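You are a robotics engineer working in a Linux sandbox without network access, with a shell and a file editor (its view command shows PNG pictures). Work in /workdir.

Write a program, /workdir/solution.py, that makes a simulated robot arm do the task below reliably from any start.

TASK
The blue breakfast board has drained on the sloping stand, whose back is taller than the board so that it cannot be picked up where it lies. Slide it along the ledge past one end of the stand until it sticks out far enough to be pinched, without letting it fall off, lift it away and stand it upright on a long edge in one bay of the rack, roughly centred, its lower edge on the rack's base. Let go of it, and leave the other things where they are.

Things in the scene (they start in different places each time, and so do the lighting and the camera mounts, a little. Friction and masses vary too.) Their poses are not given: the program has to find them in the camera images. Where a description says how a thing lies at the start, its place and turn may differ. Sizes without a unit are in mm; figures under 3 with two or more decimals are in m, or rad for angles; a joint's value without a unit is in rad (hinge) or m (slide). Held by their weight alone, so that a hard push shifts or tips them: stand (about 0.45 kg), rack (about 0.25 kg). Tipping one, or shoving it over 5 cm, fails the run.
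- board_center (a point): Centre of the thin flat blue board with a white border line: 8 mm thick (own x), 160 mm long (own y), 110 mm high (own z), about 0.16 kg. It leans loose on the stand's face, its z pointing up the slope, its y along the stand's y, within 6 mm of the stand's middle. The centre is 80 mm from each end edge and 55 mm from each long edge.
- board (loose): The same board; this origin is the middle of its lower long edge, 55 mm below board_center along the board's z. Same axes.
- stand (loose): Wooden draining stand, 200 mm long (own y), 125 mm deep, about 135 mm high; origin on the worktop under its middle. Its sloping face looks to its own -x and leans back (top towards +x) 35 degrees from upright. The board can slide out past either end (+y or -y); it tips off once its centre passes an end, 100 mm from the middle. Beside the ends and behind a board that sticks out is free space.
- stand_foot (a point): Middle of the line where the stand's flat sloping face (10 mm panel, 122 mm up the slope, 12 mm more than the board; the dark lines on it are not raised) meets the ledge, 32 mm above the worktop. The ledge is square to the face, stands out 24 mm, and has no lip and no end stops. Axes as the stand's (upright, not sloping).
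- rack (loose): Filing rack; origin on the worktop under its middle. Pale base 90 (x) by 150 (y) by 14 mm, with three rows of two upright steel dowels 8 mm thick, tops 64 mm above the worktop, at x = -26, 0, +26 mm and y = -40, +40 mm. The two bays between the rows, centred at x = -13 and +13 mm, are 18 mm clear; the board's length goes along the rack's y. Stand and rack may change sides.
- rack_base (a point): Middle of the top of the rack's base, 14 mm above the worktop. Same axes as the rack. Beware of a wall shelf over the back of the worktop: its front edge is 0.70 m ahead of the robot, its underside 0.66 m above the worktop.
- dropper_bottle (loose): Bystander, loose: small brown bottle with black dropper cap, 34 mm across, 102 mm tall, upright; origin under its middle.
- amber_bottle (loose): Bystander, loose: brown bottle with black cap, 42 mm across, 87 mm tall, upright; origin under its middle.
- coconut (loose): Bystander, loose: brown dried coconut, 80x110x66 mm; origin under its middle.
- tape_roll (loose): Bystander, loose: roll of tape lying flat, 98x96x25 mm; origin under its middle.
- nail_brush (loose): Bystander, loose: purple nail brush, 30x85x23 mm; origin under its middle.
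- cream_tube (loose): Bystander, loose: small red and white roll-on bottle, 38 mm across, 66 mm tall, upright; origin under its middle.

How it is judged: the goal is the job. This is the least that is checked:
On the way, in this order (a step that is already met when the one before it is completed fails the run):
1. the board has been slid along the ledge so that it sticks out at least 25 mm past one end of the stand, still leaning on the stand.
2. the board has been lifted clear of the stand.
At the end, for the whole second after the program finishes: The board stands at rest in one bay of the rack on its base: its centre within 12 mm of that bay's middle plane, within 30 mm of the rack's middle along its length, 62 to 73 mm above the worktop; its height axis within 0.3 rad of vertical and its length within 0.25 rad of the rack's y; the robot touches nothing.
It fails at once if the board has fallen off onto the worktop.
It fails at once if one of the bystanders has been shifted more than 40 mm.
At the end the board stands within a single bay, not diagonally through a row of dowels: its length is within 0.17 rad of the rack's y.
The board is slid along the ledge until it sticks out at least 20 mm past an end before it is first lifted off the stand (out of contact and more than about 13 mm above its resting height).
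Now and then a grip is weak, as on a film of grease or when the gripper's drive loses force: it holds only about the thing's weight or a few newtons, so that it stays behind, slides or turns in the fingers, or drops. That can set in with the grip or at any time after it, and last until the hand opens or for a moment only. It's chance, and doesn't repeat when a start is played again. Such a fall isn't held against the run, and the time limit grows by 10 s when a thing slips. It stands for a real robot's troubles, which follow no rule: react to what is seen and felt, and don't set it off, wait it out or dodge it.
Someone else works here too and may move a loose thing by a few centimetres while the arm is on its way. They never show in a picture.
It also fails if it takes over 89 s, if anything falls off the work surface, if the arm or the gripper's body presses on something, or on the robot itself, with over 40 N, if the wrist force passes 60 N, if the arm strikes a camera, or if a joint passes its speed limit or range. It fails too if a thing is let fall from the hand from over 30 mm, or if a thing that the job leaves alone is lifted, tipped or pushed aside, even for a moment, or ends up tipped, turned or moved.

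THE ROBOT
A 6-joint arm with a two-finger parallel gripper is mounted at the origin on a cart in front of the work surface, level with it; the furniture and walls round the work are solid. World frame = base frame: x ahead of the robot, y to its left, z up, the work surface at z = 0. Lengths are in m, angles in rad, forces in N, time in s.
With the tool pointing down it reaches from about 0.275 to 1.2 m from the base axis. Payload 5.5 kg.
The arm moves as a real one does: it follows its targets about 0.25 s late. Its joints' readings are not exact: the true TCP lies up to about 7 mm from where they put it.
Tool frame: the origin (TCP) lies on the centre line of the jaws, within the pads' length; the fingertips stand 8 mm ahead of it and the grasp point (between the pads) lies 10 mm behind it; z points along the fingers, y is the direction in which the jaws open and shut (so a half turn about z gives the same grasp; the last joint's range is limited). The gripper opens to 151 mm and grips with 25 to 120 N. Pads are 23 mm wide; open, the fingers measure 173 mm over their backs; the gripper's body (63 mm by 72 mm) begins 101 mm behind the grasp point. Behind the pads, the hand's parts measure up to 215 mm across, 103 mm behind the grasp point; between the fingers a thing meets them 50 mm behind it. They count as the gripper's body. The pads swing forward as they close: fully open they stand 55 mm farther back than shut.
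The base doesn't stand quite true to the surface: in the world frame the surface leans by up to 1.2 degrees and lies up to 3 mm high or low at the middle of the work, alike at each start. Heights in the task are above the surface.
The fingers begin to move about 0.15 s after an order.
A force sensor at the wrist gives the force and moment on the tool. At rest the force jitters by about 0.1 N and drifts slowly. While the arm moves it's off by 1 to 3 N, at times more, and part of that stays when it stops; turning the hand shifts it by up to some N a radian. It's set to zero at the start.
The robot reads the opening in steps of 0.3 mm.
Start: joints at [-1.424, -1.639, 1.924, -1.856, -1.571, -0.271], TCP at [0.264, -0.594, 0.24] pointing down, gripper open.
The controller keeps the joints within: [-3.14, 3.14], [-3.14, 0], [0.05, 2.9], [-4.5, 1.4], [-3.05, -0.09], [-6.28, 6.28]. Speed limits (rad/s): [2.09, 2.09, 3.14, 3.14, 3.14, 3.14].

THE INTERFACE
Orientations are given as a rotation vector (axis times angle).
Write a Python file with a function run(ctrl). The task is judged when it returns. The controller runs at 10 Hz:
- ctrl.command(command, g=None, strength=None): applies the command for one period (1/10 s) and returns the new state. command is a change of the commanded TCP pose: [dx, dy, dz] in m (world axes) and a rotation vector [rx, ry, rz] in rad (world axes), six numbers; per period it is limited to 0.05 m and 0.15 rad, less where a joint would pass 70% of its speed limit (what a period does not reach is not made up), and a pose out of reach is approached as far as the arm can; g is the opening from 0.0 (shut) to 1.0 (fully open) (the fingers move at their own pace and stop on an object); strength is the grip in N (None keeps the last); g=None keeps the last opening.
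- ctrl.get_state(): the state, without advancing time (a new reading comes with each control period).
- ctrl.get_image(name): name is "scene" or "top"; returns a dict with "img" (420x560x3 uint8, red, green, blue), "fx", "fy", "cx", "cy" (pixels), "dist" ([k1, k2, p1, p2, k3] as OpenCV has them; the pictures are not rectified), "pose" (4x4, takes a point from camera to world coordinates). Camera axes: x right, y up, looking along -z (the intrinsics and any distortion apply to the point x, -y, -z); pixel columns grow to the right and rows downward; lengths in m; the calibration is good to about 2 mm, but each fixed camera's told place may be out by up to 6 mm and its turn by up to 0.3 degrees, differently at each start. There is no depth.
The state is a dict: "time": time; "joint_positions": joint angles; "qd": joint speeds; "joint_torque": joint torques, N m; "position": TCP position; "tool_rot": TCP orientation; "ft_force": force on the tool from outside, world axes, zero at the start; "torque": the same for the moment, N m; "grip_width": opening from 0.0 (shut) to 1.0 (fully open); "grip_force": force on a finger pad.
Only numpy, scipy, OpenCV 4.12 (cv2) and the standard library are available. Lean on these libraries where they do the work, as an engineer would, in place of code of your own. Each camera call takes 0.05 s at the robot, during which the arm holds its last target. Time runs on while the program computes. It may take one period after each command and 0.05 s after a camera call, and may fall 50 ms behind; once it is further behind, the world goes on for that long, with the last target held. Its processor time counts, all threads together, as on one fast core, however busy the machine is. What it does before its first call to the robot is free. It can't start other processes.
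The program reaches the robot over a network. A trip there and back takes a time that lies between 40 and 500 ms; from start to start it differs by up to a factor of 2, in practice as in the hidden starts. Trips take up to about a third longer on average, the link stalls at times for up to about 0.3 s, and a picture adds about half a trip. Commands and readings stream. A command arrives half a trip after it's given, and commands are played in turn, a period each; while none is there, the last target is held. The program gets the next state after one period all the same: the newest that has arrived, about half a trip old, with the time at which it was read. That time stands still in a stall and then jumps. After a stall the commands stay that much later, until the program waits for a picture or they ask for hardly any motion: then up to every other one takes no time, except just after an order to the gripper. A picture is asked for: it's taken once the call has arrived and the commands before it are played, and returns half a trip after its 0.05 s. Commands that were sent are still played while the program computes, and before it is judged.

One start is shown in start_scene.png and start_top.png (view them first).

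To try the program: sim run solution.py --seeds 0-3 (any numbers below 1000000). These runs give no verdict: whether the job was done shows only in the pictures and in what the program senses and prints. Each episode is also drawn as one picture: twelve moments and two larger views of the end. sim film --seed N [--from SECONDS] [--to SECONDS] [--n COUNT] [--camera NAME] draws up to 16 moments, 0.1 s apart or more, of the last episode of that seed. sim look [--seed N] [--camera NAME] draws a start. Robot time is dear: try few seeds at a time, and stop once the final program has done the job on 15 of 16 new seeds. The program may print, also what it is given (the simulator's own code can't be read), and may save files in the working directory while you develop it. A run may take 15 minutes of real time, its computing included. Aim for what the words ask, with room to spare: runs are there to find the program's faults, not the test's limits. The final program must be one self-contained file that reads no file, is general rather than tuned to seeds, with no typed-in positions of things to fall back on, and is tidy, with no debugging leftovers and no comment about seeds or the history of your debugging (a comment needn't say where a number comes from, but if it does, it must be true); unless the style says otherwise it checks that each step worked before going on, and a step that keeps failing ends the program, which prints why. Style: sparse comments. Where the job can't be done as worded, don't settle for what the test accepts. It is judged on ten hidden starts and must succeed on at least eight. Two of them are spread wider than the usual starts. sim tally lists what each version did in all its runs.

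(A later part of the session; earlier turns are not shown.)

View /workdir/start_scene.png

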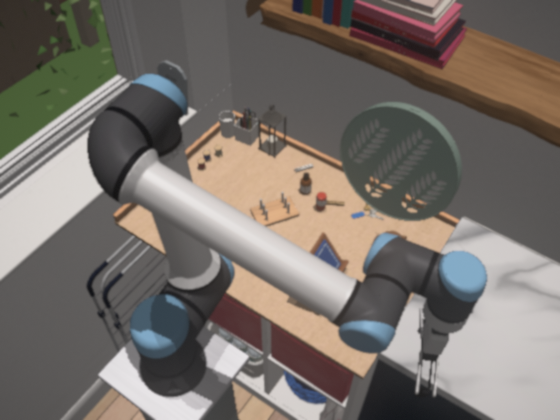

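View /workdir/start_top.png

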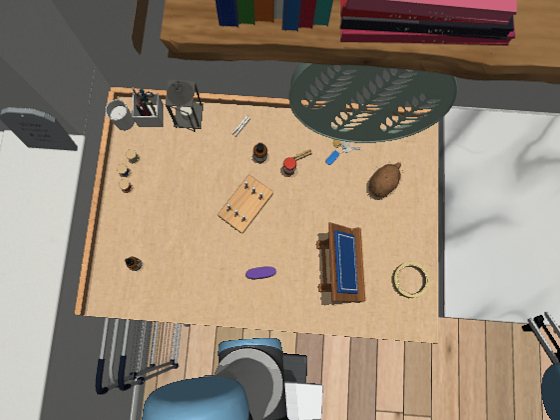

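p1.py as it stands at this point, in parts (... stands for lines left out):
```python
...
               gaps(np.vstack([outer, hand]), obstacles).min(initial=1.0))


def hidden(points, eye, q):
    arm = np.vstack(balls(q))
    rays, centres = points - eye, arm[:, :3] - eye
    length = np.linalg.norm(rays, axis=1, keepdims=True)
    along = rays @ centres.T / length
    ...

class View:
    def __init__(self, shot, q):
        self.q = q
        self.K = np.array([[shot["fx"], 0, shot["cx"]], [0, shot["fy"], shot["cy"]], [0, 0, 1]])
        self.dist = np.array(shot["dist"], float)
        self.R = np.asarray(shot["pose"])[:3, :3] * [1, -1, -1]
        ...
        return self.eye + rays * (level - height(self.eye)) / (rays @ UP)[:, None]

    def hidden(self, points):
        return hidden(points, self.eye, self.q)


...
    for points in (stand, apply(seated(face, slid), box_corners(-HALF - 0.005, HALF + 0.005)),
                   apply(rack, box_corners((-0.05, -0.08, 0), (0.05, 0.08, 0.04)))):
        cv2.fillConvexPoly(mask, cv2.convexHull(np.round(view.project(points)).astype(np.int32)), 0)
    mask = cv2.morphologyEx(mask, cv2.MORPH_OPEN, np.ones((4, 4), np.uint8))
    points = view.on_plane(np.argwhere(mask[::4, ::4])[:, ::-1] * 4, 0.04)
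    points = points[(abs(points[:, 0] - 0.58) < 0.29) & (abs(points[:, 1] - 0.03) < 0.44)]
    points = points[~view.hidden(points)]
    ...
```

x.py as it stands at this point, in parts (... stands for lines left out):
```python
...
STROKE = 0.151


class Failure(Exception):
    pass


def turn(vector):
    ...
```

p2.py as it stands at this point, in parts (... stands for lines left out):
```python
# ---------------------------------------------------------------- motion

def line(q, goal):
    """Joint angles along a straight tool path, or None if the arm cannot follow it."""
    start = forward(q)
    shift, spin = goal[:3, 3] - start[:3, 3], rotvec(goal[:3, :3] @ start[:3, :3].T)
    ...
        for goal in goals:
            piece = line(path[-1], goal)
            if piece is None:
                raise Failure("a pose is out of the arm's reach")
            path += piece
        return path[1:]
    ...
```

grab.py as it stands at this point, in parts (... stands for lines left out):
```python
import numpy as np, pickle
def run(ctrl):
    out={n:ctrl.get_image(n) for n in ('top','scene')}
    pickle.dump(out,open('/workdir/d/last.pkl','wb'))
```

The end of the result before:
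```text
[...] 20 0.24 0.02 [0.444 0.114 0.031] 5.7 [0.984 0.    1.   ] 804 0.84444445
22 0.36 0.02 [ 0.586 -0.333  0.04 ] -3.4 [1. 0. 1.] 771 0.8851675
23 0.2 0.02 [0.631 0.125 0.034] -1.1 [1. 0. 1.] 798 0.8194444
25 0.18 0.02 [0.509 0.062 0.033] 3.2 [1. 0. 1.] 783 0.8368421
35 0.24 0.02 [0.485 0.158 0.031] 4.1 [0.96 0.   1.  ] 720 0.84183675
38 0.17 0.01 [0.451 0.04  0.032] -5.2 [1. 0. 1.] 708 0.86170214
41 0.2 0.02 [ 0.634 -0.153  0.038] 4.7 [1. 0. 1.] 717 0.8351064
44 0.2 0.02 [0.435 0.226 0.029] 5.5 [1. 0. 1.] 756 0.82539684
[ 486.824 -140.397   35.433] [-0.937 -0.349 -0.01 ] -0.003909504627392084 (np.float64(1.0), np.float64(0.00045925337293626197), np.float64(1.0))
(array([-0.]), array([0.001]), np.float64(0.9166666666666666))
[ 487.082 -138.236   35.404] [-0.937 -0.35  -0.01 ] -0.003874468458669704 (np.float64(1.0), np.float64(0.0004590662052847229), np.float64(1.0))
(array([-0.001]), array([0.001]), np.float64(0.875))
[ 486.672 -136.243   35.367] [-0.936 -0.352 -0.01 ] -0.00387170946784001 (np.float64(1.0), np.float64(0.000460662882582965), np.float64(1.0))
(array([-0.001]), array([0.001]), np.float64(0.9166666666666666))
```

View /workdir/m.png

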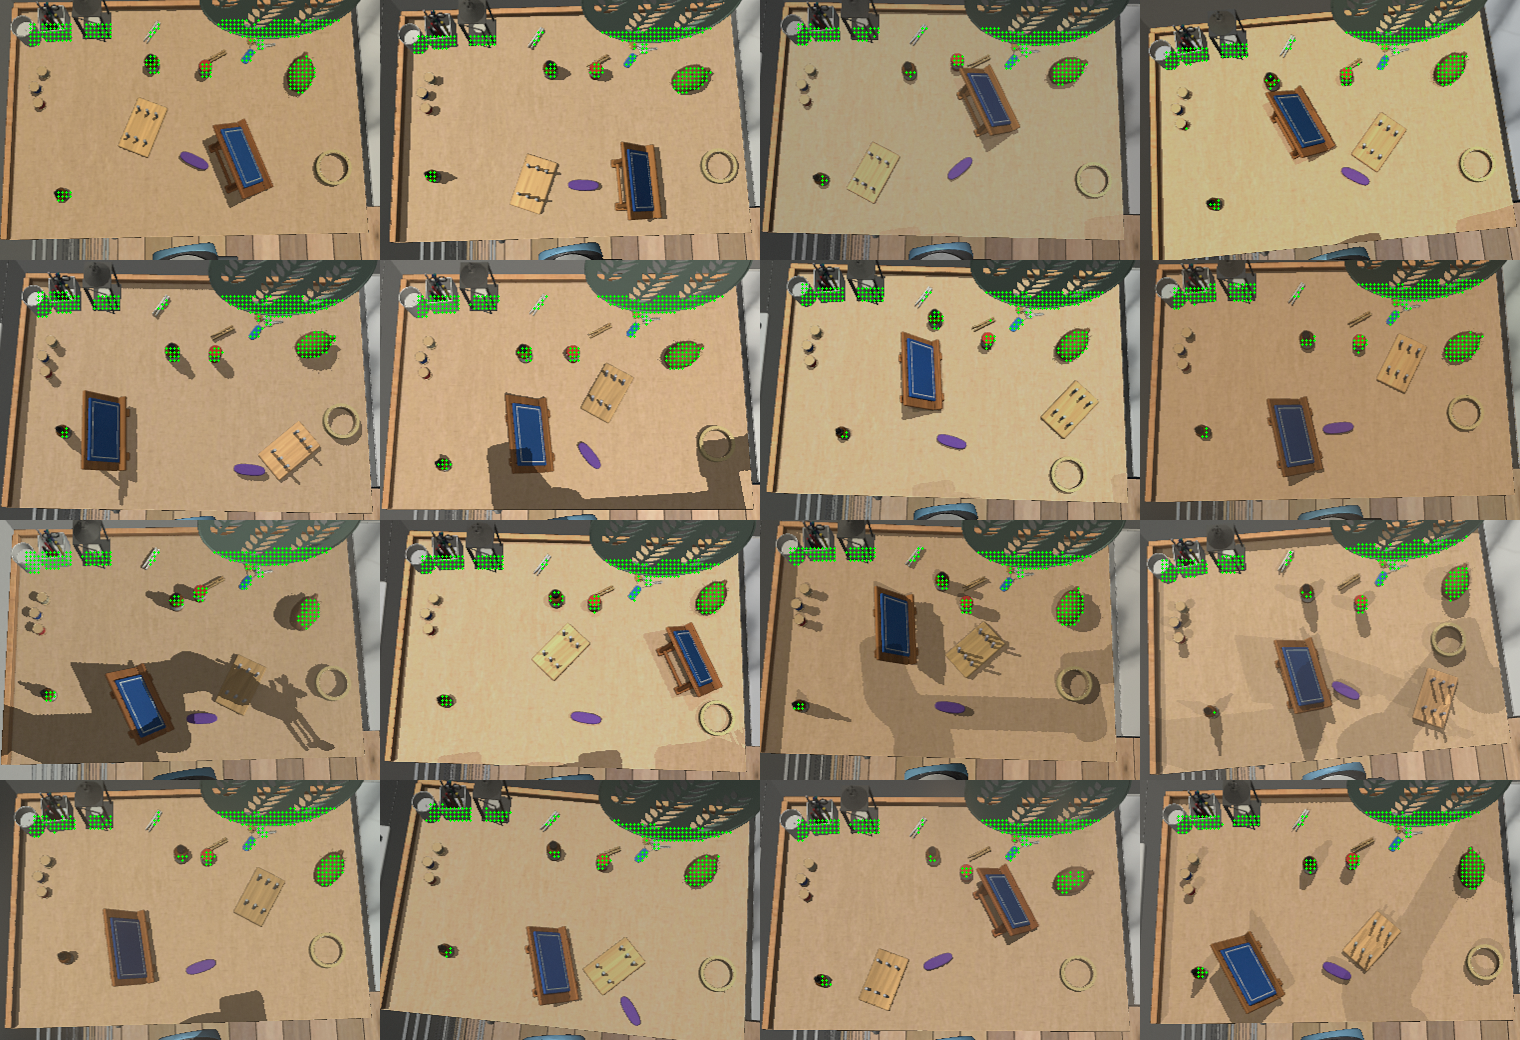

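```bash
cd /workdir; python3 - <<'E'
s=open('p1.py').read()
s=s.replace("    mask = cv2.morphologyEx(mask, cv2.MORPH_OPEN, np.ones((4, 4), np.uint8))\n","    for operation, size in ((cv2.MORPH_CLOSE, 3), (cv2.MORPH_OPEN, 5)):\n        mask = cv2.morphologyEx(mask, operation, np.ones((size, size), np.uint8))\n")
s=s.replace('''def hidden(points, eye, q):
    arm = np.vstack(balls(q))
''','''def hidden(points, eye, arm):
''')
s=s.replace("        self.q = q\n","        self.arm = np.vstack(balls(q))\n").replace("hidden(points, self.eye, self.q)","hidden(points, self.eye, self.arm)")
s=s.replace('''class Failure(Exception):
    pass
''','''class Failure(Exception):
    """A step did not work; the job starts again from what the cameras then show."""
''')
open('p1.py','w').write(s)
E
cat > p2.py <<'E'


# ---------------------------------------------------------------- motion

def line(q, goal, pitch=0.02):
    """Joint angles along a straight tool path, or None if the arm cannot follow it."""
    start = forward(q)
    shift, spin = goal[:3, 3] - start[:3, 3], rotvec(goal[:3, :3] @ start[:3, :3].T)
    count = int(max(np.linalg.norm(shift), 0.2 * np.linalg.norm(spin)) / pitch) + 1
    path = []
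    for share in np.linspace(0, 1, count + 1)[1:]:
        q = inverse(pose(turn(share * spin) @ start[:3, :3], start[:3, 3] + share * shift), q)
        if q is None:
            return None
        path.append(q)
    return path


def lines(q, goals):
    path = [q]
    for goal in goals:
        piece = line(path[-1], goal)
        if piece is None:
            return None
        path += piece
    return path[1:]


def room(q, poses, obstacles):
    """Least clearance over some tool poses, capped where more is of no use."""
    joints = [inverse(T, q) for T in poses]
    return -1.0 if any(j is None for j in joints) else min(AMPLE, *(clearance(j, obstacles) for j in joints))


class Arm:
    def __init__(self, ctrl):
        self.ctrl = ctrl
        self.state = ctrl.get_state()
        self.q = np.array(self.state["joint_positions"])
        self.target = forward(self.q)

    @property
    def force(self):
        return np.array(self.state["ft_force"])

    @property
    def width(self):
        return self.state["grip_width"] * STROKE

    def step(self, q=None, **grip):
        command = np.zeros(6)
        if q is not None:
            goal = forward(q)
            command = np.append(goal[:3, 3] - self.target[:3, 3], rotvec(goal[:3, :3] @ self.target[:3, :3].T))
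            self.q, self.target = q, goal
        self.state = self.ctrl.command(command, **grip)

    def dwell(self, periods):
        for _ in range(periods):
            self.step()

    def settle(self):
        for _ in range(20):
            if abs(self.state["qd"]).max() < 0.012 and abs(self.state["joint_positions"] - self.q).max() < 0.002:
                return
            self.step()
        self.q = np.array(self.state["joint_positions"])
        self.target = forward(self.q)

    def grip(self, width, wait=True):
        self.step(g=width / STROKE, strength=GRIP)
        if wait:
            start, widths = self.state["time"], {}
            while len(widths) < 30:
                self.step()
                widths[self.state["time"]] = self.width
                recent = list(widths.values())[-3:]
                gripping = self.state["grip_force"] > 5 or self.state["time"] > start + 1.6
                if len(recent) == 3 and np.ptp(recent) < 0.0007 and (abs(self.width - width) < 0.002 or gripping):
                    break

    def timed(self, path, speed, ramp):
        path = np.array([self.q] + path)
        poses = np.array([forward(q) for q in path])
        spins = Rotation.from_matrix(poses[:, :3, :3])
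        periods = 10 * np.max([np.linalg.norm(np.diff(poses[:, :3, 3], axis=0), axis=1) / speed,
                               (spins[1:] * spins[:-1].inv()).magnitude() / min(1.2, 0.15 + 4 * speed),
                               (abs(np.diff(path, axis=0)) / (0.55 * Q_SPEED)).max(1)], axis=0)
        clock = np.append(0, np.cumsum(periods + 1e-6))
        count = int(np.ceil(clock[-1]))
        ticks = np.arange(2 - ramp, count + ramp) * clock[-1] / count
        return np.array([np.convolve(np.interp(ticks, clock, joint), np.ones(ramp) / ramp, "valid")
                         for joint in path.T]).T

    def follow(self, path, speed, ramp=4, until=None):
        """Runs along joint angles; True if `until` stopped it. Backs off and fails on a bump."""
        if path is None:
            raise Failure("a pose is out of the arm's reach")
        rest, passed = self.force, [self.q]
        for q in self.timed(path, speed, ramp):
            self.step(q)
            passed.append(q)
            if np.linalg.norm(self.force - rest) > BUMP:
                for back in passed[-3:-18:-2] + [passed[max(0, len(passed) - 18)]]:
                    for part in self.timed([back], 0.3, 1):
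                        self.step(part)
                raise Failure("the hand bumped into something")
            if until and until():
                return True
        return False

    def move(self, *goals, speed=0.15, ramp=3, until=None):
        return self.follow(lines(self.q, goals), speed, ramp, until)

    def shift(self, offset, **how):
        return self.move(shifted(self.target, offset), **how)

    def travel(self, goal, obstacles, speed=0.4):
        """Goes to a pose by the first route that keeps well clear, or else by the clearest."""
        start = self.target
        halfway = pose(turn(rotvec(goal[:3, :3] @ start[:3, :3].T) / 2) @ start[:3, :3], (start + goal)[:3, 3] / 2)
        needed = 0.8 * room(self.q, [start, goal], obstacles)
        routes = []
        for out in (0, 0.06, -0.06, 0.12, -0.12, 0.2):
            path = lines(self.q, [shifted(halfway, out * X), goal])
            if path is not None:
                routes.append((min(clearance(q, obstacles) for q in path[::-2]), path))
                if routes[-1][0] >= needed:
                    break
        least, path = max(routes, key=lambda route: route[0], default=(-1, None))
        if least < min(needed, -0.01):
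            raise Failure("no clear route for the arm")
        self.follow(path, speed, 5)

    def nearest(self, T):
        """Of the two equal grasps, the one that needs less turning of the wrist."""
        other = T @ pose(turn(np.pi * Z))
        joints = [inverse(option, self.q) for option in (T, other)]
        if joints[0] is None or joints[1] is None:
            return T
        turns = [abs(q[5] - self.q[5]) + 2 * (abs(q[5]) > 3.2) for q in joints]
        return T if turns[0] <= turns[1] else other

    def look(self, camera="top"):
        self.settle()
        return View(self.ctrl.get_image(camera), self.q)
E
cat > p3.py <<'E'


# ---------------------------------------------------------------- the job

OVERHANG, ENOUGH_OVERHANG = 0.053, 0.046
PINCH_INSET, PINCH_DEPTH, PINCH_OPENING = 0.023, 0.032, 0.040
PUSH_LEVEL, FACE_GAP = 0.038, 0.003
CLEAR_OF_STAND = 0.165
LANDING_TILT = 0.09
AMPLE, GRIP, BUMP = 0.03, 50, 14

BOARD_GRID = np.array([(0, y, z) for y in np.linspace(-0.072, 0.072, 8) for z in np.linspace(-0.047, 0.047, 5)])
BOARD_CORNERS = box_corners(-HALF, HALF)


def board_balls(T):
    return np.c_[apply(T, BOARD_GRID), np.full(len(BOARD_GRID), 0.012)]


def about(point, vector):
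    R = turn(vector)
    return pose(R, point - R @ point)


def tool_axes(z, y):
    return np.c_[np.cross(y, z), y, z]


def pusher(dip, point):
    """Shut hand in the face's frame, pointing `dip` below its normal, with its leading edge at `point`."""
    R = tool_axes(np.array([np.cos(dip), 0, -np.sin(dip)]), np.array([np.sin(dip), 0, np.cos(dip)]))
    return pose(R, point - R @ (0, *FINGERS[1][1:]))


def pinch_point(end):
    return np.array([0, end * (HALF[1] - PINCH_INSET), HALF[2] - PINCH_DEPTH])


def pincher(end, lean):
    """Hand in the board's frame, pinching a top corner and leaning out over that end."""
    z = np.array([0, -end * np.sin(lean), -np.cos(lean)])
    return pose(tool_axes(z, X), pinch_point(end) + 0.010 * z)


def backed_off(T, distance):
    return shifted(T, -distance * T[:3, 2])


def raised(T, level):
    return shifted(T, max(0, level - height(T[:3, 3])) * UP)


class Job:
    def __init__(self, ctrl):
        self.arm = Arm(ctrl)
        self.offset = np.zeros(3)  # from where the camera sees a thing to where the arm finds it
        self.touched = False
        view = self.arm.look()
        self.eye = view.eye
        self.rack, found = find_rack(view), find_on_stand(view)
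        if self.rack is None or found is None:
            raise Failure("cannot find the rack and the board on its stand")
        self.face, self.slid = found
        self.obstacles = find_bystanders(view, self.face, self.slid, self.rack)
        self.choose_end()

    def at_face(self, T):
        return shifted(self.face @ T, self.offset)

    def visible(self, T, points, extra=np.zeros((0, 4))):
        q = inverse(T, self.arm.q)
        return 0.0 if q is None else 1 - hidden(points, self.eye, np.vstack([*balls(q), extra])).mean()

    def overhang(self):
        return self.end * self.slid + HALF[1] - STAND_END

    def plan_pinch(self, end, slid):
        """(merit, lean) of the best way to pinch the board once it is slid so far."""
        options = []
        for lean in (-0.2, 0.0, 0.25, 0.5, 0.75, 1.0):
            T = self.at_face(seated(np.eye(4), slid) @ pincher(end, lean))
            poses = [T, backed_off(T, 0.065), shifted(T, 0.08 * UP), raised(backed_off(T, 0.065), CLEAR_OF_STAND)]
            seen = self.visible(poses[1], apply(seated(self.face, slid), BOARD_GRID))
            options.append((room(self.arm.q, poses, self.obstacles) + 0.006 * seen - 0.008 * abs(lean - 0.1), lean))
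        return max(options)

    def watch_pose(self, dip):
        return raised(self.at_face(pusher(dip, (-0.045, 0, 0.06))), CLEAR_OF_STAND)

    def plan_push(self, end):
        options = []
        for dip in np.radians([22, 30, 42, 55]):
            poses = [self.at_face(pusher(dip, (x, y, PUSH_LEVEL))) for x, y in ((-0.02, -end * 0.105), (-0.003, 0))]
            watch = self.watch_pose(dip)
            seen = self.visible(watch, apply(seated(self.face, self.slid), BOARD_GRID))
            merit = room(self.arm.q, poses + [watch], self.obstacles[:0]) + 0.02 * seen - 0.01 * abs(dip - 0.55)
            options.append((merit, dip))
        return max(options)

    def choose_end(self):
        options = []
        for end in (1, -1):
            slid = end * (STAND_END + OVERHANG - HALF[1])
            free = gaps(board_balls(seated(self.face, slid + 0.01 * end)), self.obstacles).min()
            merit, dip = self.plan_push(end)
            options.append((merit + self.plan_pinch(end, slid)[0] + 3 * min(free, AMPLE), end, dip))
        _, self.end, self.dip = max(options)
        log('ends', np.array(options), self.face[:3, 3], self.slid, self.rack[:3, 3])

    def update_stand(self, view):
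        """Finds the board on the stand again; returns how far it has moved."""
        found = find_on_stand(view, self.face, self.slid)
        if found is None:
            raise Failure("cannot see the board on the stand")
        before = apply(seated(self.face, self.slid), BOARD_CORNERS)
        self.face, self.slid = found
        moved = np.linalg.norm(apply(seated(self.face, self.slid), BOARD_CORNERS) - before, axis=1).max()
        log('stand', moved, self.slid, np.array(find_on_stand.info))
        return moved

    def clear_stand(self):
        self.arm.move(raised(self.arm.target, CLEAR_OF_STAND), speed=0.25)

    def approach_stand(self):
        arm = self.arm
        arm.grip(0, wait=False)
        for _ in range(3):
            self.clear_stand()
            arm.travel(arm.nearest(self.watch_pose(self.dip)), self.obstacles)
            view = arm.look()
            if self.update_stand(view) < 0.008:
                self.obstacles = self.refreshed_obstacles(view)
                if abs(self.slid) < 0.015:
                    self.choose_end()
                arm.move(self.push_pose(-0.036, self.slid, PUSH_LEVEL), speed=0.2)
                view = arm.look()
                if self.update_stand(view) < 0.008:
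                    return view
        raise Failure("the stand does not keep still")

    def refreshed_obstacles(self, view):
        rack = find_rack(view)
        self.rack = self.rack if rack is None else rack
        return np.vstack([find_bystanders(view, self.face, self.slid, self.rack),
                          self.obstacles[view.hidden(self.obstacles[:, :3])]])

    def push_pose(self, *point):
        return self.arm.nearest(self.at_face(pusher(self.dip, point)))

    def touch_board(self):
        """Measures the offset: across by a level touch, at which the stand gives way, and along by sight."""
        arm = self.arm
        normal, along = self.face[:3, 0], self.face[:3, 1]
        inward = np.cross(along, UP)
        contact = self.push_pose(-2 * HALF[0], self.slid, PUSH_LEVEL + 0.006)
        arm.move(shifted(contact, -0.017 * inward), speed=0.08)
        arm.settle()
        rest = arm.force
        if not arm.move(shifted(contact, 0.02 * inward), speed=0.006, ramp=1,
                        until=lambda: (rest - arm.force) @ inward > 1.5 or arm.state["grip_force"] > 0.3):
            raise Failure("the fingers did not meet the board")
        met = forward(arm.state["joint_positions"])
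        arm.move(shifted(met, -0.009 * normal), speed=0.2, ramp=1)
        self.offset += inward * ((met - contact)[:3, 3] @ normal / (inward @ normal) - 0.0005)
        view = arm.look()
        self.update_stand(view)
        hand = shifted(arm.target, -self.offset)
        x, error, share = fit([(view, finger_contour, lambda x: shifted(hand, x[0] * along))], [0.008])
        sure = share > 0.5 and error[0] < 0.0015
        self.offset -= sure * x[0] * along
        self.start_gap = 0.006 if sure else 0.014
        self.touched = True
        log('offset', self.offset, x, error, share)

    def slide(self):
        arm, end, half = self.arm, self.end, FINGERS[1][0]
        start = self.slid - end * (HALF[1] + half + self.start_gap)
        stop = end * (STAND_END + OVERHANG - 2 * HALF[1] - half)
        arm.move(self.push_pose(-0.016, start, PUSH_LEVEL), speed=0.12)
        arm.dwell(3)
        arm.move(self.push_pose(-FACE_GAP, start, PUSH_LEVEL), speed=0.025, ramp=2)
        arm.dwell(2)
        arm.move(self.push_pose(-FACE_GAP, stop, PUSH_LEVEL), speed=0.035)
        arm.dwell(3)
        arm.move(self.push_pose(-0.01, stop - end * 0.006, PUSH_LEVEL), speed=0.05, ramp=2)
        arm.move(self.push_pose(-0.04, stop - end * 0.006, 0.06), self.arm.nearest(self.watch_pose(self.dip)), speed=0.2)
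        self.update_stand(arm.look())
        log('overhang', self.overhang())
        if self.overhang() < ENOUGH_OVERHANG:
            raise Failure("the board has not slid far enough")

    def pick(self):
        arm = self.arm
        lean = self.plan_pinch(self.end, self.slid)[1]
        board = shifted(seated(self.face, self.slid), self.offset)
        hand = arm.nearest(board @ pincher(self.end, lean))
        self.held = inv(hand) @ board
        hand = shifted(hand, -0.0015 * board[:3, 0])
        above = backed_off(hand, 0.06) if lean >= 0 else shifted(hand, 0.065 * board[:3, 2])
        log('lean', lean)
        arm.grip(PINCH_OPENING, wait=False)
        arm.travel(raised(above, CLEAR_OF_STAND), self.obstacles)
        arm.move(above)
        view = arm.look()
        log('pre', fit_seated(view, self.face, self.slid)[::2], view.hidden(apply(seated(self.face, self.slid), BOARD_GRID)).mean())
        arm.look('scene')
        arm.move(hand, speed=0.06)
        arm.settle()
        log('open', arm.force, arm.state['torque'])
        arm.grip(0)
        log('gripped', arm.width, arm.state['grip_force'], arm.force, arm.state['torque'])
        if not 0.004 < arm.width < 0.013:
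            raise Failure("the board is not between the fingers")
        arm.shift(0.018 * UP, speed=0.06)
        arm.look()
        log('lifted', arm.width, arm.state['grip_force'], arm.force, arm.state['torque'])

    def board_bottom(self, hand):
        return height(apply(hand @ self.held, BOARD_CORNERS)).min()

    def carrying(self, board):
        """Hand pose for a board pose, lifted until even a dangling board clears the rack."""
        hand = raised(shifted(board, self.offset) @ inv(self.held), 0.225)
        return shifted(hand, max(0, 0.15 - self.board_bottom(hand)) * UP)

    def in_bay(self, bay, flip, tilt=0.0, lift=0.0):
        corner = np.array([0, -self.end * HALF[1], -HALF[2]])
        return (self.rack @ pose(turn(flip * Z), (bay, 0, RACK_BASE + HALF[2] + lift))
                @ about(corner, self.end * tilt * X))

    def plan_place(self):
        """Bay, way round, and two hand poses that show the camera the board and the rack."""
        arm, options = self.arm, []
        dowels = apply(self.rack, DOWELS + DOWEL_SEEN * Z)
        for flip in (0.0, np.pi):
            fits = []
            for bay in (-BAY, BAY):
                poses = [shifted(self.in_bay(bay, flip, LANDING_TILT, lift), self.offset) @ inv(self.held) for lift in (0, 0.08)]
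                fits.append((room(arm.q, poses + [backed_off(poses[0], 0.07)], self.obstacles[:-6]), bay))
            free, bay = max(fits)
            board = self.in_bay(0, flip)
            spin = np.linalg.norm(rotvec(board[:3, :3] @ (arm.target @ self.held)[:3, :3].T))
            for tilt, side, along in itertools.product((0, -0.35, 0.35), (0, -0.08, 0.08, -0.15, 0.15), (0, -0.07, 0.07)):
                cost = 0.008 * abs(tilt) + 0.03 * np.hypot(side, along) + 0.004 * spin - 2 * free
                options.append((cost, bay, flip, board @ pose(turn(tilt * X), (side, along, 0))))
        best = (np.inf,)
        for cost, bay, flip, board in sorted(options, key=lambda option: option[0]):
            if cost >= best[0]:
                break
            hand = self.carrying(board)
            cost += 2 * (AMPLE - room(arm.q, [hand], self.obstacles))
            cost += 0.1 * max(0, 0.65 - self.visible(hand, apply(hand @ self.held, BOARD_GRID)))
            cost += 0.1 * (1 - self.visible(hand, dowels, board_balls(hand @ self.held)))
            if cost < best[0]:
                best = cost, bay, flip, hand
        _, bay, flip, upright = best
        centre, axis = (upright @ self.held)[:3, 3], self.rack[:3, 1]
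        rolls = []
        for roll in (-0.5, 0.5):
            hand = about(centre, roll * axis) @ upright
            facing = abs((hand @ self.held)[:3, 0] @ (self.eye - centre))
            seen = self.visible(hand, apply(hand @ self.held, BOARD_GRID))
            rolls.append((room(arm.q, [hand], self.obstacles) + 0.04 * seen * facing, hand))
        log('place', best[:3], [r[0] for r in rolls])
        return bay, flip, max(rolls, key=lambda option: option[0])[1], upright

    def inspect(self, poses):
        """Measures how the board sits in the hand, and the offset, from pictures at some poses."""
        arm, parts, pivot = self.arm, [], pinch_point(self.end)

        def slipped(x):
            return self.held @ pose(position=(0, x[0], x[1])) @ about(pivot, x[2] * X)

        def placed(hand):
            return lambda x: shifted(about(hand[:3, 3], x[6] * Z) @ hand, -self.offset - x[3:6]) @ slipped(x)

        for goal in poses:
            arm.travel(goal, self.obstacles, speed=0.3)
            view = arm.look()
            log('held', arm.width, arm.state['grip_force'], arm.force, arm.state['torque'])
            parts.append((view, board_contour, placed(arm.target)))
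        x, error, share = fit(parts, (0.004, 0.004, 0.1, 0.004, 0.004, 0.0015, 0.004))
        log('inspect', x, error, share)
        if share < 0.5:
            raise Failure("cannot see the board in the hand")
        self.held, self.offset = slipped(x), self.offset + x[3:6]
        return view

    def place(self):
        arm = self.arm
        arm.shift(max(0, 0.15 - self.board_bottom(arm.target)) * UP)
        bay, flip, *poses = self.plan_place()
        view = self.inspect(poses)
        rack = find_rack(view)
        if rack is None:
            raise Failure("cannot see the rack")
        log('rack moved', (rack - self.rack)[:3, 3], find_rack.info)
        self.rack = rack

        def hand(lift):
            return shifted(self.in_bay(bay, flip, LANDING_TILT, lift), self.offset) @ inv(self.held)

        arm.move(hand(0.085), hand(0.06))
        arm.settle()
        rest = arm.force

        def landed():
            return (arm.force - rest) @ UP > 2.0

        if arm.move(hand(0.032), speed=0.015, ramp=2, until=landed):
            arm.move(hand(0.08))
            raise Failure("the board met a dowel")
        arm.move(hand(0.012), speed=0.04)
        arm.settle()
        rest = arm.force
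        felt = arm.move(hand(-0.008), speed=0.007, ramp=1, until=landed)
        log('landed', felt, (forward(arm.state["joint_positions"]) - hand(0))[2, 3], arm.force - rest)
        met = forward(arm.state["joint_positions"]) if felt else hand(0)
        arm.move(shifted(met, -0.008 * UP), speed=0.01, ramp=1)
        arm.settle()
        log('down', arm.force - rest)
        arm.grip(PINCH_OPENING)
        arm.move(backed_off(arm.target, 0.07), speed=0.12)
        arm.travel(poses[0], self.obstacles)
        arm.look()
        arm.look('scene')


def main(ctrl):
    job = Job(ctrl)
    job.approach_stand()
    job.touch_board()
    job.slide()
    job.pick()
    job.place()
E
cat > dev.py <<'E'

import pickle, time, os, traceback
np.set_printoptions(precision=4,suppress=True,linewidth=200)
class Log:
    def __init__(s,c): s.c=c; s.rows=[]; s.shots=[]; s.notes=[]
    def get_state(s): return s.c.get_state()
    def command(s,*a,**k):
        st=s.c.command(*a,**k); s.rows.append((st,a[0],k)); return st
    def get_image(s,n):
        d=s.c.get_image(n); st=s.c.get_state(); s.shots.append((st['time'],n,d,st['joint_positions'])); return d
def log(*a):
    print(f"{LOG.c.get_state()['time']:.1f}",*[round(float(x),4) if isinstance(x,(float,np.floating)) else x for x in a])
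def run(ctrl):
    global LOG
    LOG=Log(ctrl)
    try: main(LOG)
    except Failure as e: log('FAIL',e)
    finally: pickle.dump((LOG.rows,LOG.shots),open('/workdir/d/last.pkl','wb'))
E
cat > go.sh <<'E'
cd /workdir; cat p1.py p2.py p3.py dev.py > x.py
for s in "$@"; do sim run x.py --seeds $s; mv d/last.pkl d/r$s.pkl; done
E
bash go.sh 1
```

```text
seed 1: ran (47.98 s, 0.46 s of it while the program computed)
  peaks (forces smoothed over 0.04 s; joint_speed as a share of its limit): {'wrist_N': 6.16, 'joint_speed': 0.41}
  printed:
    0.5 ends [[ 0.1746  1.      0.5236]
     [ 0.1746 -1.      0.5236]] [ 0.487  -0.1403  0.0354] -0.0039 [0.5752 0.152  0.0004]
    4.0 stand 0.0003 -0.0039 [1.     0.0005 1.    ]
    4.1 ends [[ 0.1746  1.      0.5236]
     [ 0.1746 -1.      0.5236]] [ 0.4868 -0.1403  0.0354] -0.0039 [0.5752 0.152  0.0004]
    6.0 stand 0.0001 -0.0039 [0.9524 0.0005 1.    ]
    10.3 stand 0.0024 -0.004 [1.     0.0005 1.    ]
    10.3 offset [ 0.0054 -0.0091  0.0002] [0.0019] [0.0006] 0.875
    18.0 stand 0.0781 0.0735 [1.     0.0004 0.5588]
    18.0 overhang 0.0535
    18.0 lean 0.0
    21.2 pre (np.float64(1.0), np.float64(0.00046149810929710844)) 0.1
    23.8 open [0.3525 0.902  0.0489] [1.7671 0.6793 0.0362]
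    24.8 gripped 0.0061 50.7066 [0.3398 1.288  0.0382] [1.8118 0.7032 0.0665]
    26.7 lifted 0.0061 50.4488 [ 0.2539  0.6841 -2.1522] [2.1174 0.9174 0.0246]
    27.6 place (np.float64(-0.050977725673695434), 0.013, 0.0) [np.float64(0.03881670860698094), np.float64(0.026572578813802282)]
    31.1 held 0.0061 50.4512 [ 0.4085  0.8088 -1.5009] [-1.0028  2.0151 -0.0305]
    33.4 held 0.0061 50.4191 [-0.0295  0.4433 -1.4562] [ 0.6086  1.3707 -0.008 ]
    33.4 inspect [ 0.0004 -0.0015  0.0037  0.0014  0.0039  0.0003  0.0021] [0.0038 0.0018 0.0113 0.0038 0.0016 0.0021 0.0043] 1.0
    33.5 rack moved [0. 0. 0.] (np.float32(2.381176), np.float64(0.156780526822331), array([0.5753, 0.1519, 1.1821]))
    41.4 landed True -0.0027 [-0.6054  0.0545  3.003 ]
    42.4 down [-1.5578  0.5533  7.5101]
seed 1 drawn, picture: /workdir/pics/film_21_1.png
1 run
```

View /workdir/pics/film_21_1.png

```bash
cd /workdir; cat > shots.py <<'E'
import pickle,sys,cv2,numpy as np
rows,shots=pickle.load(open(f'd/r{sys.argv[1]}.pkl','rb'))
a=float(sys.argv[2]) if len(sys.argv)>2 else 0; b=float(sys.argv[3]) if len(sys.argv)>3 else 999
ims=[cv2.putText(cv2.resize(d['img'][70:370,80:480,::-1],None,fx=1.25,fy=1.25,interpolation=cv2.INTER_CUBIC),f'{t:.1f}',(5,20),0,.7,(0,0,255),2) for t,n,d,q in shots if a<=t<=b]
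while len(ims)%3: ims.append(ims[0]*0)
cv2.imwrite('m.png',np.vstack([np.hstack(ims[i:i+3]) for i in range(0,len(ims),3)]))
E
cat > rows.py <<'E'
import pickle,sys,numpy as np
np.set_printoptions(precision=2,suppress=True,linewidth=200)
rows,shots=pickle.load(open(f'd/r{sys.argv[1]}.pkl','rb'))
for s,c,k in rows:
    if float(sys.argv[2])<=s['time']<=float(sys.argv[3]): print(f"{s['time']:.2f}",s['position']*1000,'F',s['ft_force'],s['torque'],f"w{s['grip_width']*151:.1f} g{s['grip_force']:.1f}",k or '')
E
python3 shots.py 1; python3 rows.py 1 8 9.6;  python3 rows.py 1 40.8 44.5
```

View /workdir/m.png

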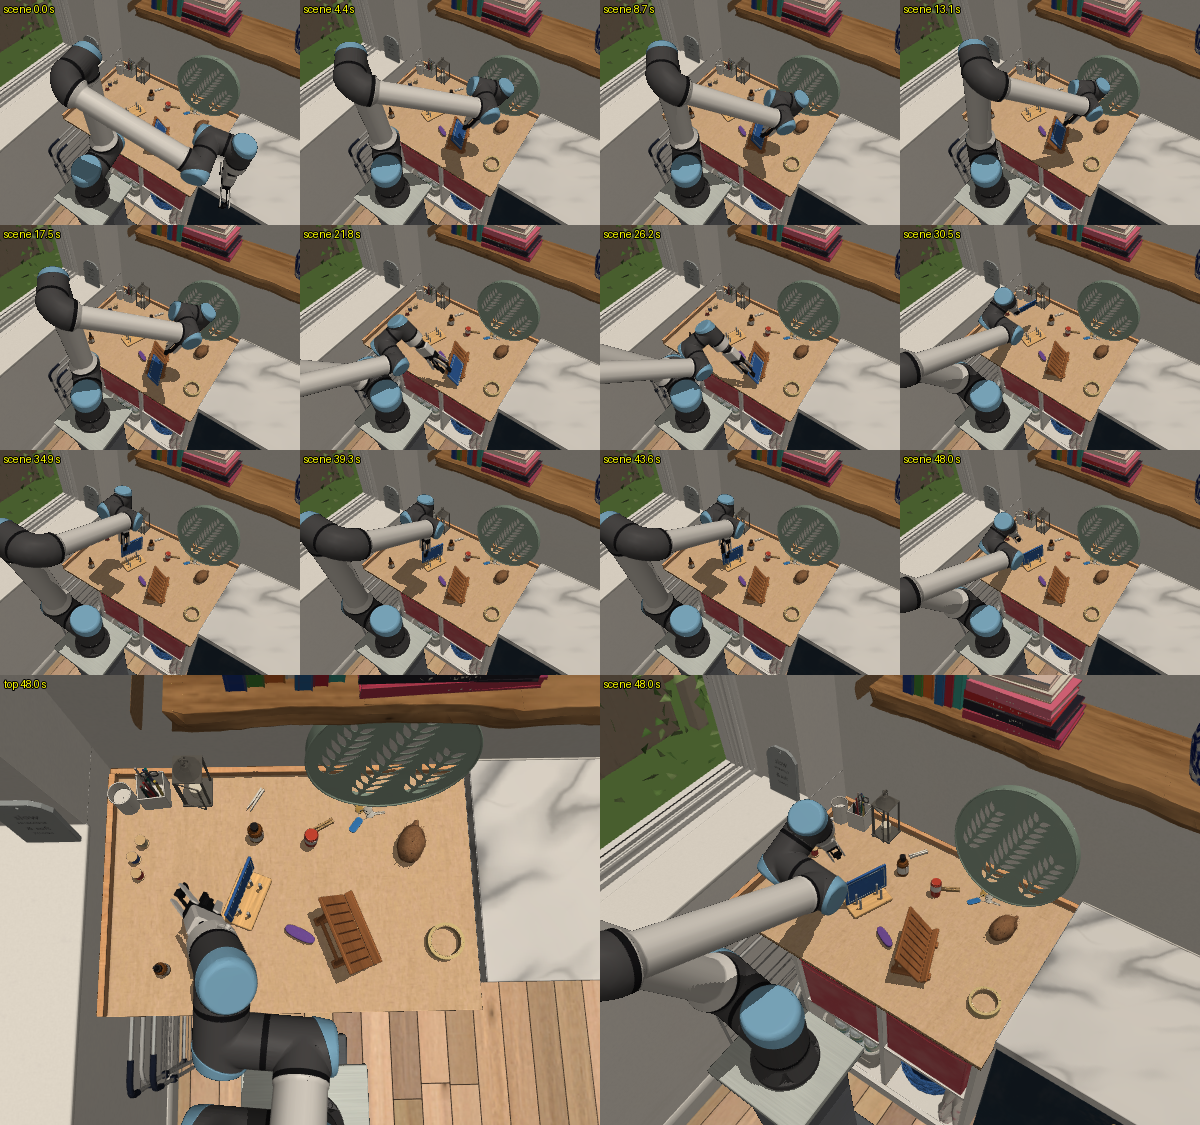

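```text
8.08 [ 492.94 -146.82   78.84] F [0.47 0.35 0.53] [-1.21 -0.45 -0.01] w0.0 g0.0 
8.15 [ 492.79 -146.45   78.82] F [0.68 0.27 0.51] [-1.2  -0.43  0.  ] w0.0 g0.0 
8.22 [ 492.66 -146.08   78.82] F [0.64 0.71 0.03] [-1.2  -0.43 -0.01] w0.0 g0.0 
8.36 [ 492.38 -145.31   78.81] F [0.31 0.2  0.23] [-1.21 -0.44 -0.01] w0.0 g0.0 
8.48 [ 492.11 -144.59   78.79] F [0.4  0.54 0.07] [-1.21 -0.44  0.  ] w0.0 g0.0 
8.57 [ 491.93 -144.1    78.78] F [0.13 0.45 0.17] [-1.2  -0.45 -0.  ] w0.0 g0.0 
8.67 [ 491.74 -143.57   78.8 ] F [-0.06  0.58  0.18] [-1.21 -0.44 -0.01] w0.0 g0.0 
8.78 [ 491.48 -142.89   78.76] F [0.29 0.6  0.06] [-1.2  -0.44  0.  ] w0.0 g0.0 
8.85 [ 491.36 -142.55   78.77] F [ 0.5  -0.52  0.22] [-1.57 -0.56  0.01] w-0.0 g0.4 
8.97 [ 491.18 -141.98   78.78] F [ 0.22 -0.7  -0.09] [-1.65 -0.58  0.01] w-0.0 g0.4 
9.07 [ 491.01 -141.48   78.79] F [ 0.6  -0.61 -0.13] [-1.65 -0.6  -0.01] w-0.0 g0.4 
9.17 [ 490.78 -140.91   78.76] F [ 0.57 -0.98 -0.02] [-1.65 -0.61 -0.01] w-0.0 g0.4 
9.27 [ 490.6  -140.41   78.79] F [ 0.63 -0.25 -0.16] [-1.59 -0.6  -0.  ] w-0.0 g0.4 
9.38 [ 490.96 -141.73   79.76] F [-0.43  0.28 -0.23] [-1.16 -0.42 -0.  ] w-0.0 g0.0 
9.48 [ 492.33 -145.17   81.73] F [ 0.41  0.44 -0.18] [-1.24 -0.45 -0.01] w-0.0 g0.0 
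9.57 [ 493.05 -147.12   82.81] F [0.47 1.07 0.69] [-1.23 -0.45  0.  ] w-0.0 g0.0 
40.83 [539.32 179.16  96.12] F [ 0.59  0.77 -1.44] [-0.02 -0.19  0.02] w6.1 g50.4 
40.97 [539.32 179.13  95.14] F [ 0.72  0.62 -1.29] [-0.02 -0.2   0.01] w6.1 g50.4 
41.05 [539.34 179.13  94.57] F [ 0.62  0.85 -1.47] [-0.02 -0.2   0.02] w6.1 g50.4 
41.16 [539.33 179.12  93.81] F [ 0.67  0.62 -1.38] [-0.02 -0.18  0.02] w6.1 g50.4 
41.26 [539.41 179.11  93.19] F [ 0.39  0.39 -0.3 ] [-0.05 -0.23  0.02] w6.1 g50.6 
41.37 [539.52 179.09  92.54] F [0.14 0.49 1.21] [-0.06 -0.26  0.01] w6.1 g50.7 
41.44 [539.61 179.07  92.11] F [-0.24  0.59  2.11] [-0.09 -0.27 -0.  ] w6.1 g50.9 
41.55 [539.71 179.07  91.43] F [-0.58  0.67  3.21] [-0.1  -0.3   0.01] w6.1 g51.0 
41.68 [539.85 179.05  90.66] F [-0.95  1.01  4.34] [-0.12 -0.32  0.01] w6.1 g51.2 
41.75 [539.91 179.03  90.26] F [-0.92  0.74  5.44] [-0.13 -0.34  0.01] w6.1 g51.4 
41.87 [540.01 179.05  89.55] F [-0.87  0.39  5.74] [-0.1  -0.34  0.01] w6.1 g51.6 
41.98 [540.04 179.01  88.72] F [-0.84  1.02  6.3 ] [-0.11 -0.33  0.01] w6.1 g51.6 
42.08 [540.04 179.04  88.  ] F [-1.2   0.77  6.04] [-0.07 -0.31  0.01] w6.1 g51.6 
42.17 [540.07 179.03  87.27] F [-1.16  0.86  6.49] [-0.09 -0.28  0.  ] w6.1 g51.6 
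42.27 [540.08 179.    86.37] F [-0.82  0.92  6.51] [-0.07 -0.25 -0.  ] w6.1 g51.6 
42.37 [540.12 178.99  85.79] F [-0.81  0.99  5.72] [-0.05 -0.26  0.01] w6.1 g51.6 
42.48 [540.12 178.98  85.37] F [-0.95  0.93  6.34] [-0.09 -0.23  0.01] w6.1 g51.7 {'g': 0.26490066225165565, 'strength': 50}
42.56 [540.1  179.    85.19] F [-1.38  1.33  5.68] [-0.   -0.18  0.02] w6.1 g51.7 
42.67 [540.12 178.98  85.08] F [-1.25  1.31  5.92] [-0.05 -0.19  0.  ] w6.1 g51.7 
42.77 [540.11 178.98  85.02] F [-1.39  1.07  6.01] [-0.04 -0.16 -0.  ] w6.1 g51.7 
42.87 [540.13 178.99  85.  ] F [0.65 0.13 0.96] [-0.14 -0.52  0.01] w7.5 g13.7 
42.96 [539.69 178.97  84.62] F [0.16 0.45 0.05] [-0.03 -0.21  0.01] w21.8 g0.0 
43.08 [539.65 178.96  84.55] F [0.21 0.55 0.24] [-0.03 -0.22  0.02] w39.7 g0.0 
43.17 [539.66 178.96  84.58] F [-0.01  0.7   0.11] [-0.03 -0.23  0.01] w39.9 g0.0 
43.27 [539.62 178.94  85.44] F [ 0.24  0.31 -0.38] [-0.04 -0.22  0.01] w39.9 g0.0 
43.38 [539.84 178.89  88.5 ] F [-0.09  0.13  0.29] [-0.04 -0.22  0.02] w39.9 g0.0 
43.43 [540.06 178.84  91.62] F [-0.04  0.15 -0.46] [-0.04 -0.22  0.02] w39.9 g0.0 
43.51 [540.51 178.75  97.14] F [-0.29  0.83  0.08] [-0.03 -0.22  0.01] w39.9 g0.0 
43.68 [541.85 178.45 114.15] F [ 0.25 -0.85  0.57] [-0.04 -0.22  0.01] w39.9 g0.0 
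43.75 [542.38 178.32 121.39] F [-0.16 -0.09  0.86] [-0.04 -0.22  0.02] w39.9 g0.0 
43.86 [543.2  178.13 132.95] F [0.29 0.28 0.  ] [-0.03 -0.22  0.01] w39.9 g0.0 
43.96 [543.77 177.97 141.85] F [0.4  0.73 1.02] [-0.03 -0.25  0.01] w39.9 g0.0 
44.07 [544.22 178.35 148.71] F [0.48 0.15 0.69] [-0.04 -0.27  0.01] w39.9 g0.0 
44.17 [544.7  180.22 153.76] F [ 0.71 -0.13  0.46] [-0.08 -0.23  0.01] w39.9 g0.0 
44.27 [545.46 183.78 158.39] F [-0.51  0.52 -0.4 ] [-0.13 -0.15  0.  ] w39.9 g0.0 
44.38 [546.82 189.35 164.19] F [-0.05  1.45  0.05] [-0.22 -0.   -0.01] w39.9 g0.0 
44.46 [548.43 195.66 170.25] F [1.08 0.   0.62] [-0.32  0.19 -0.01] w39.9 g0.0
```

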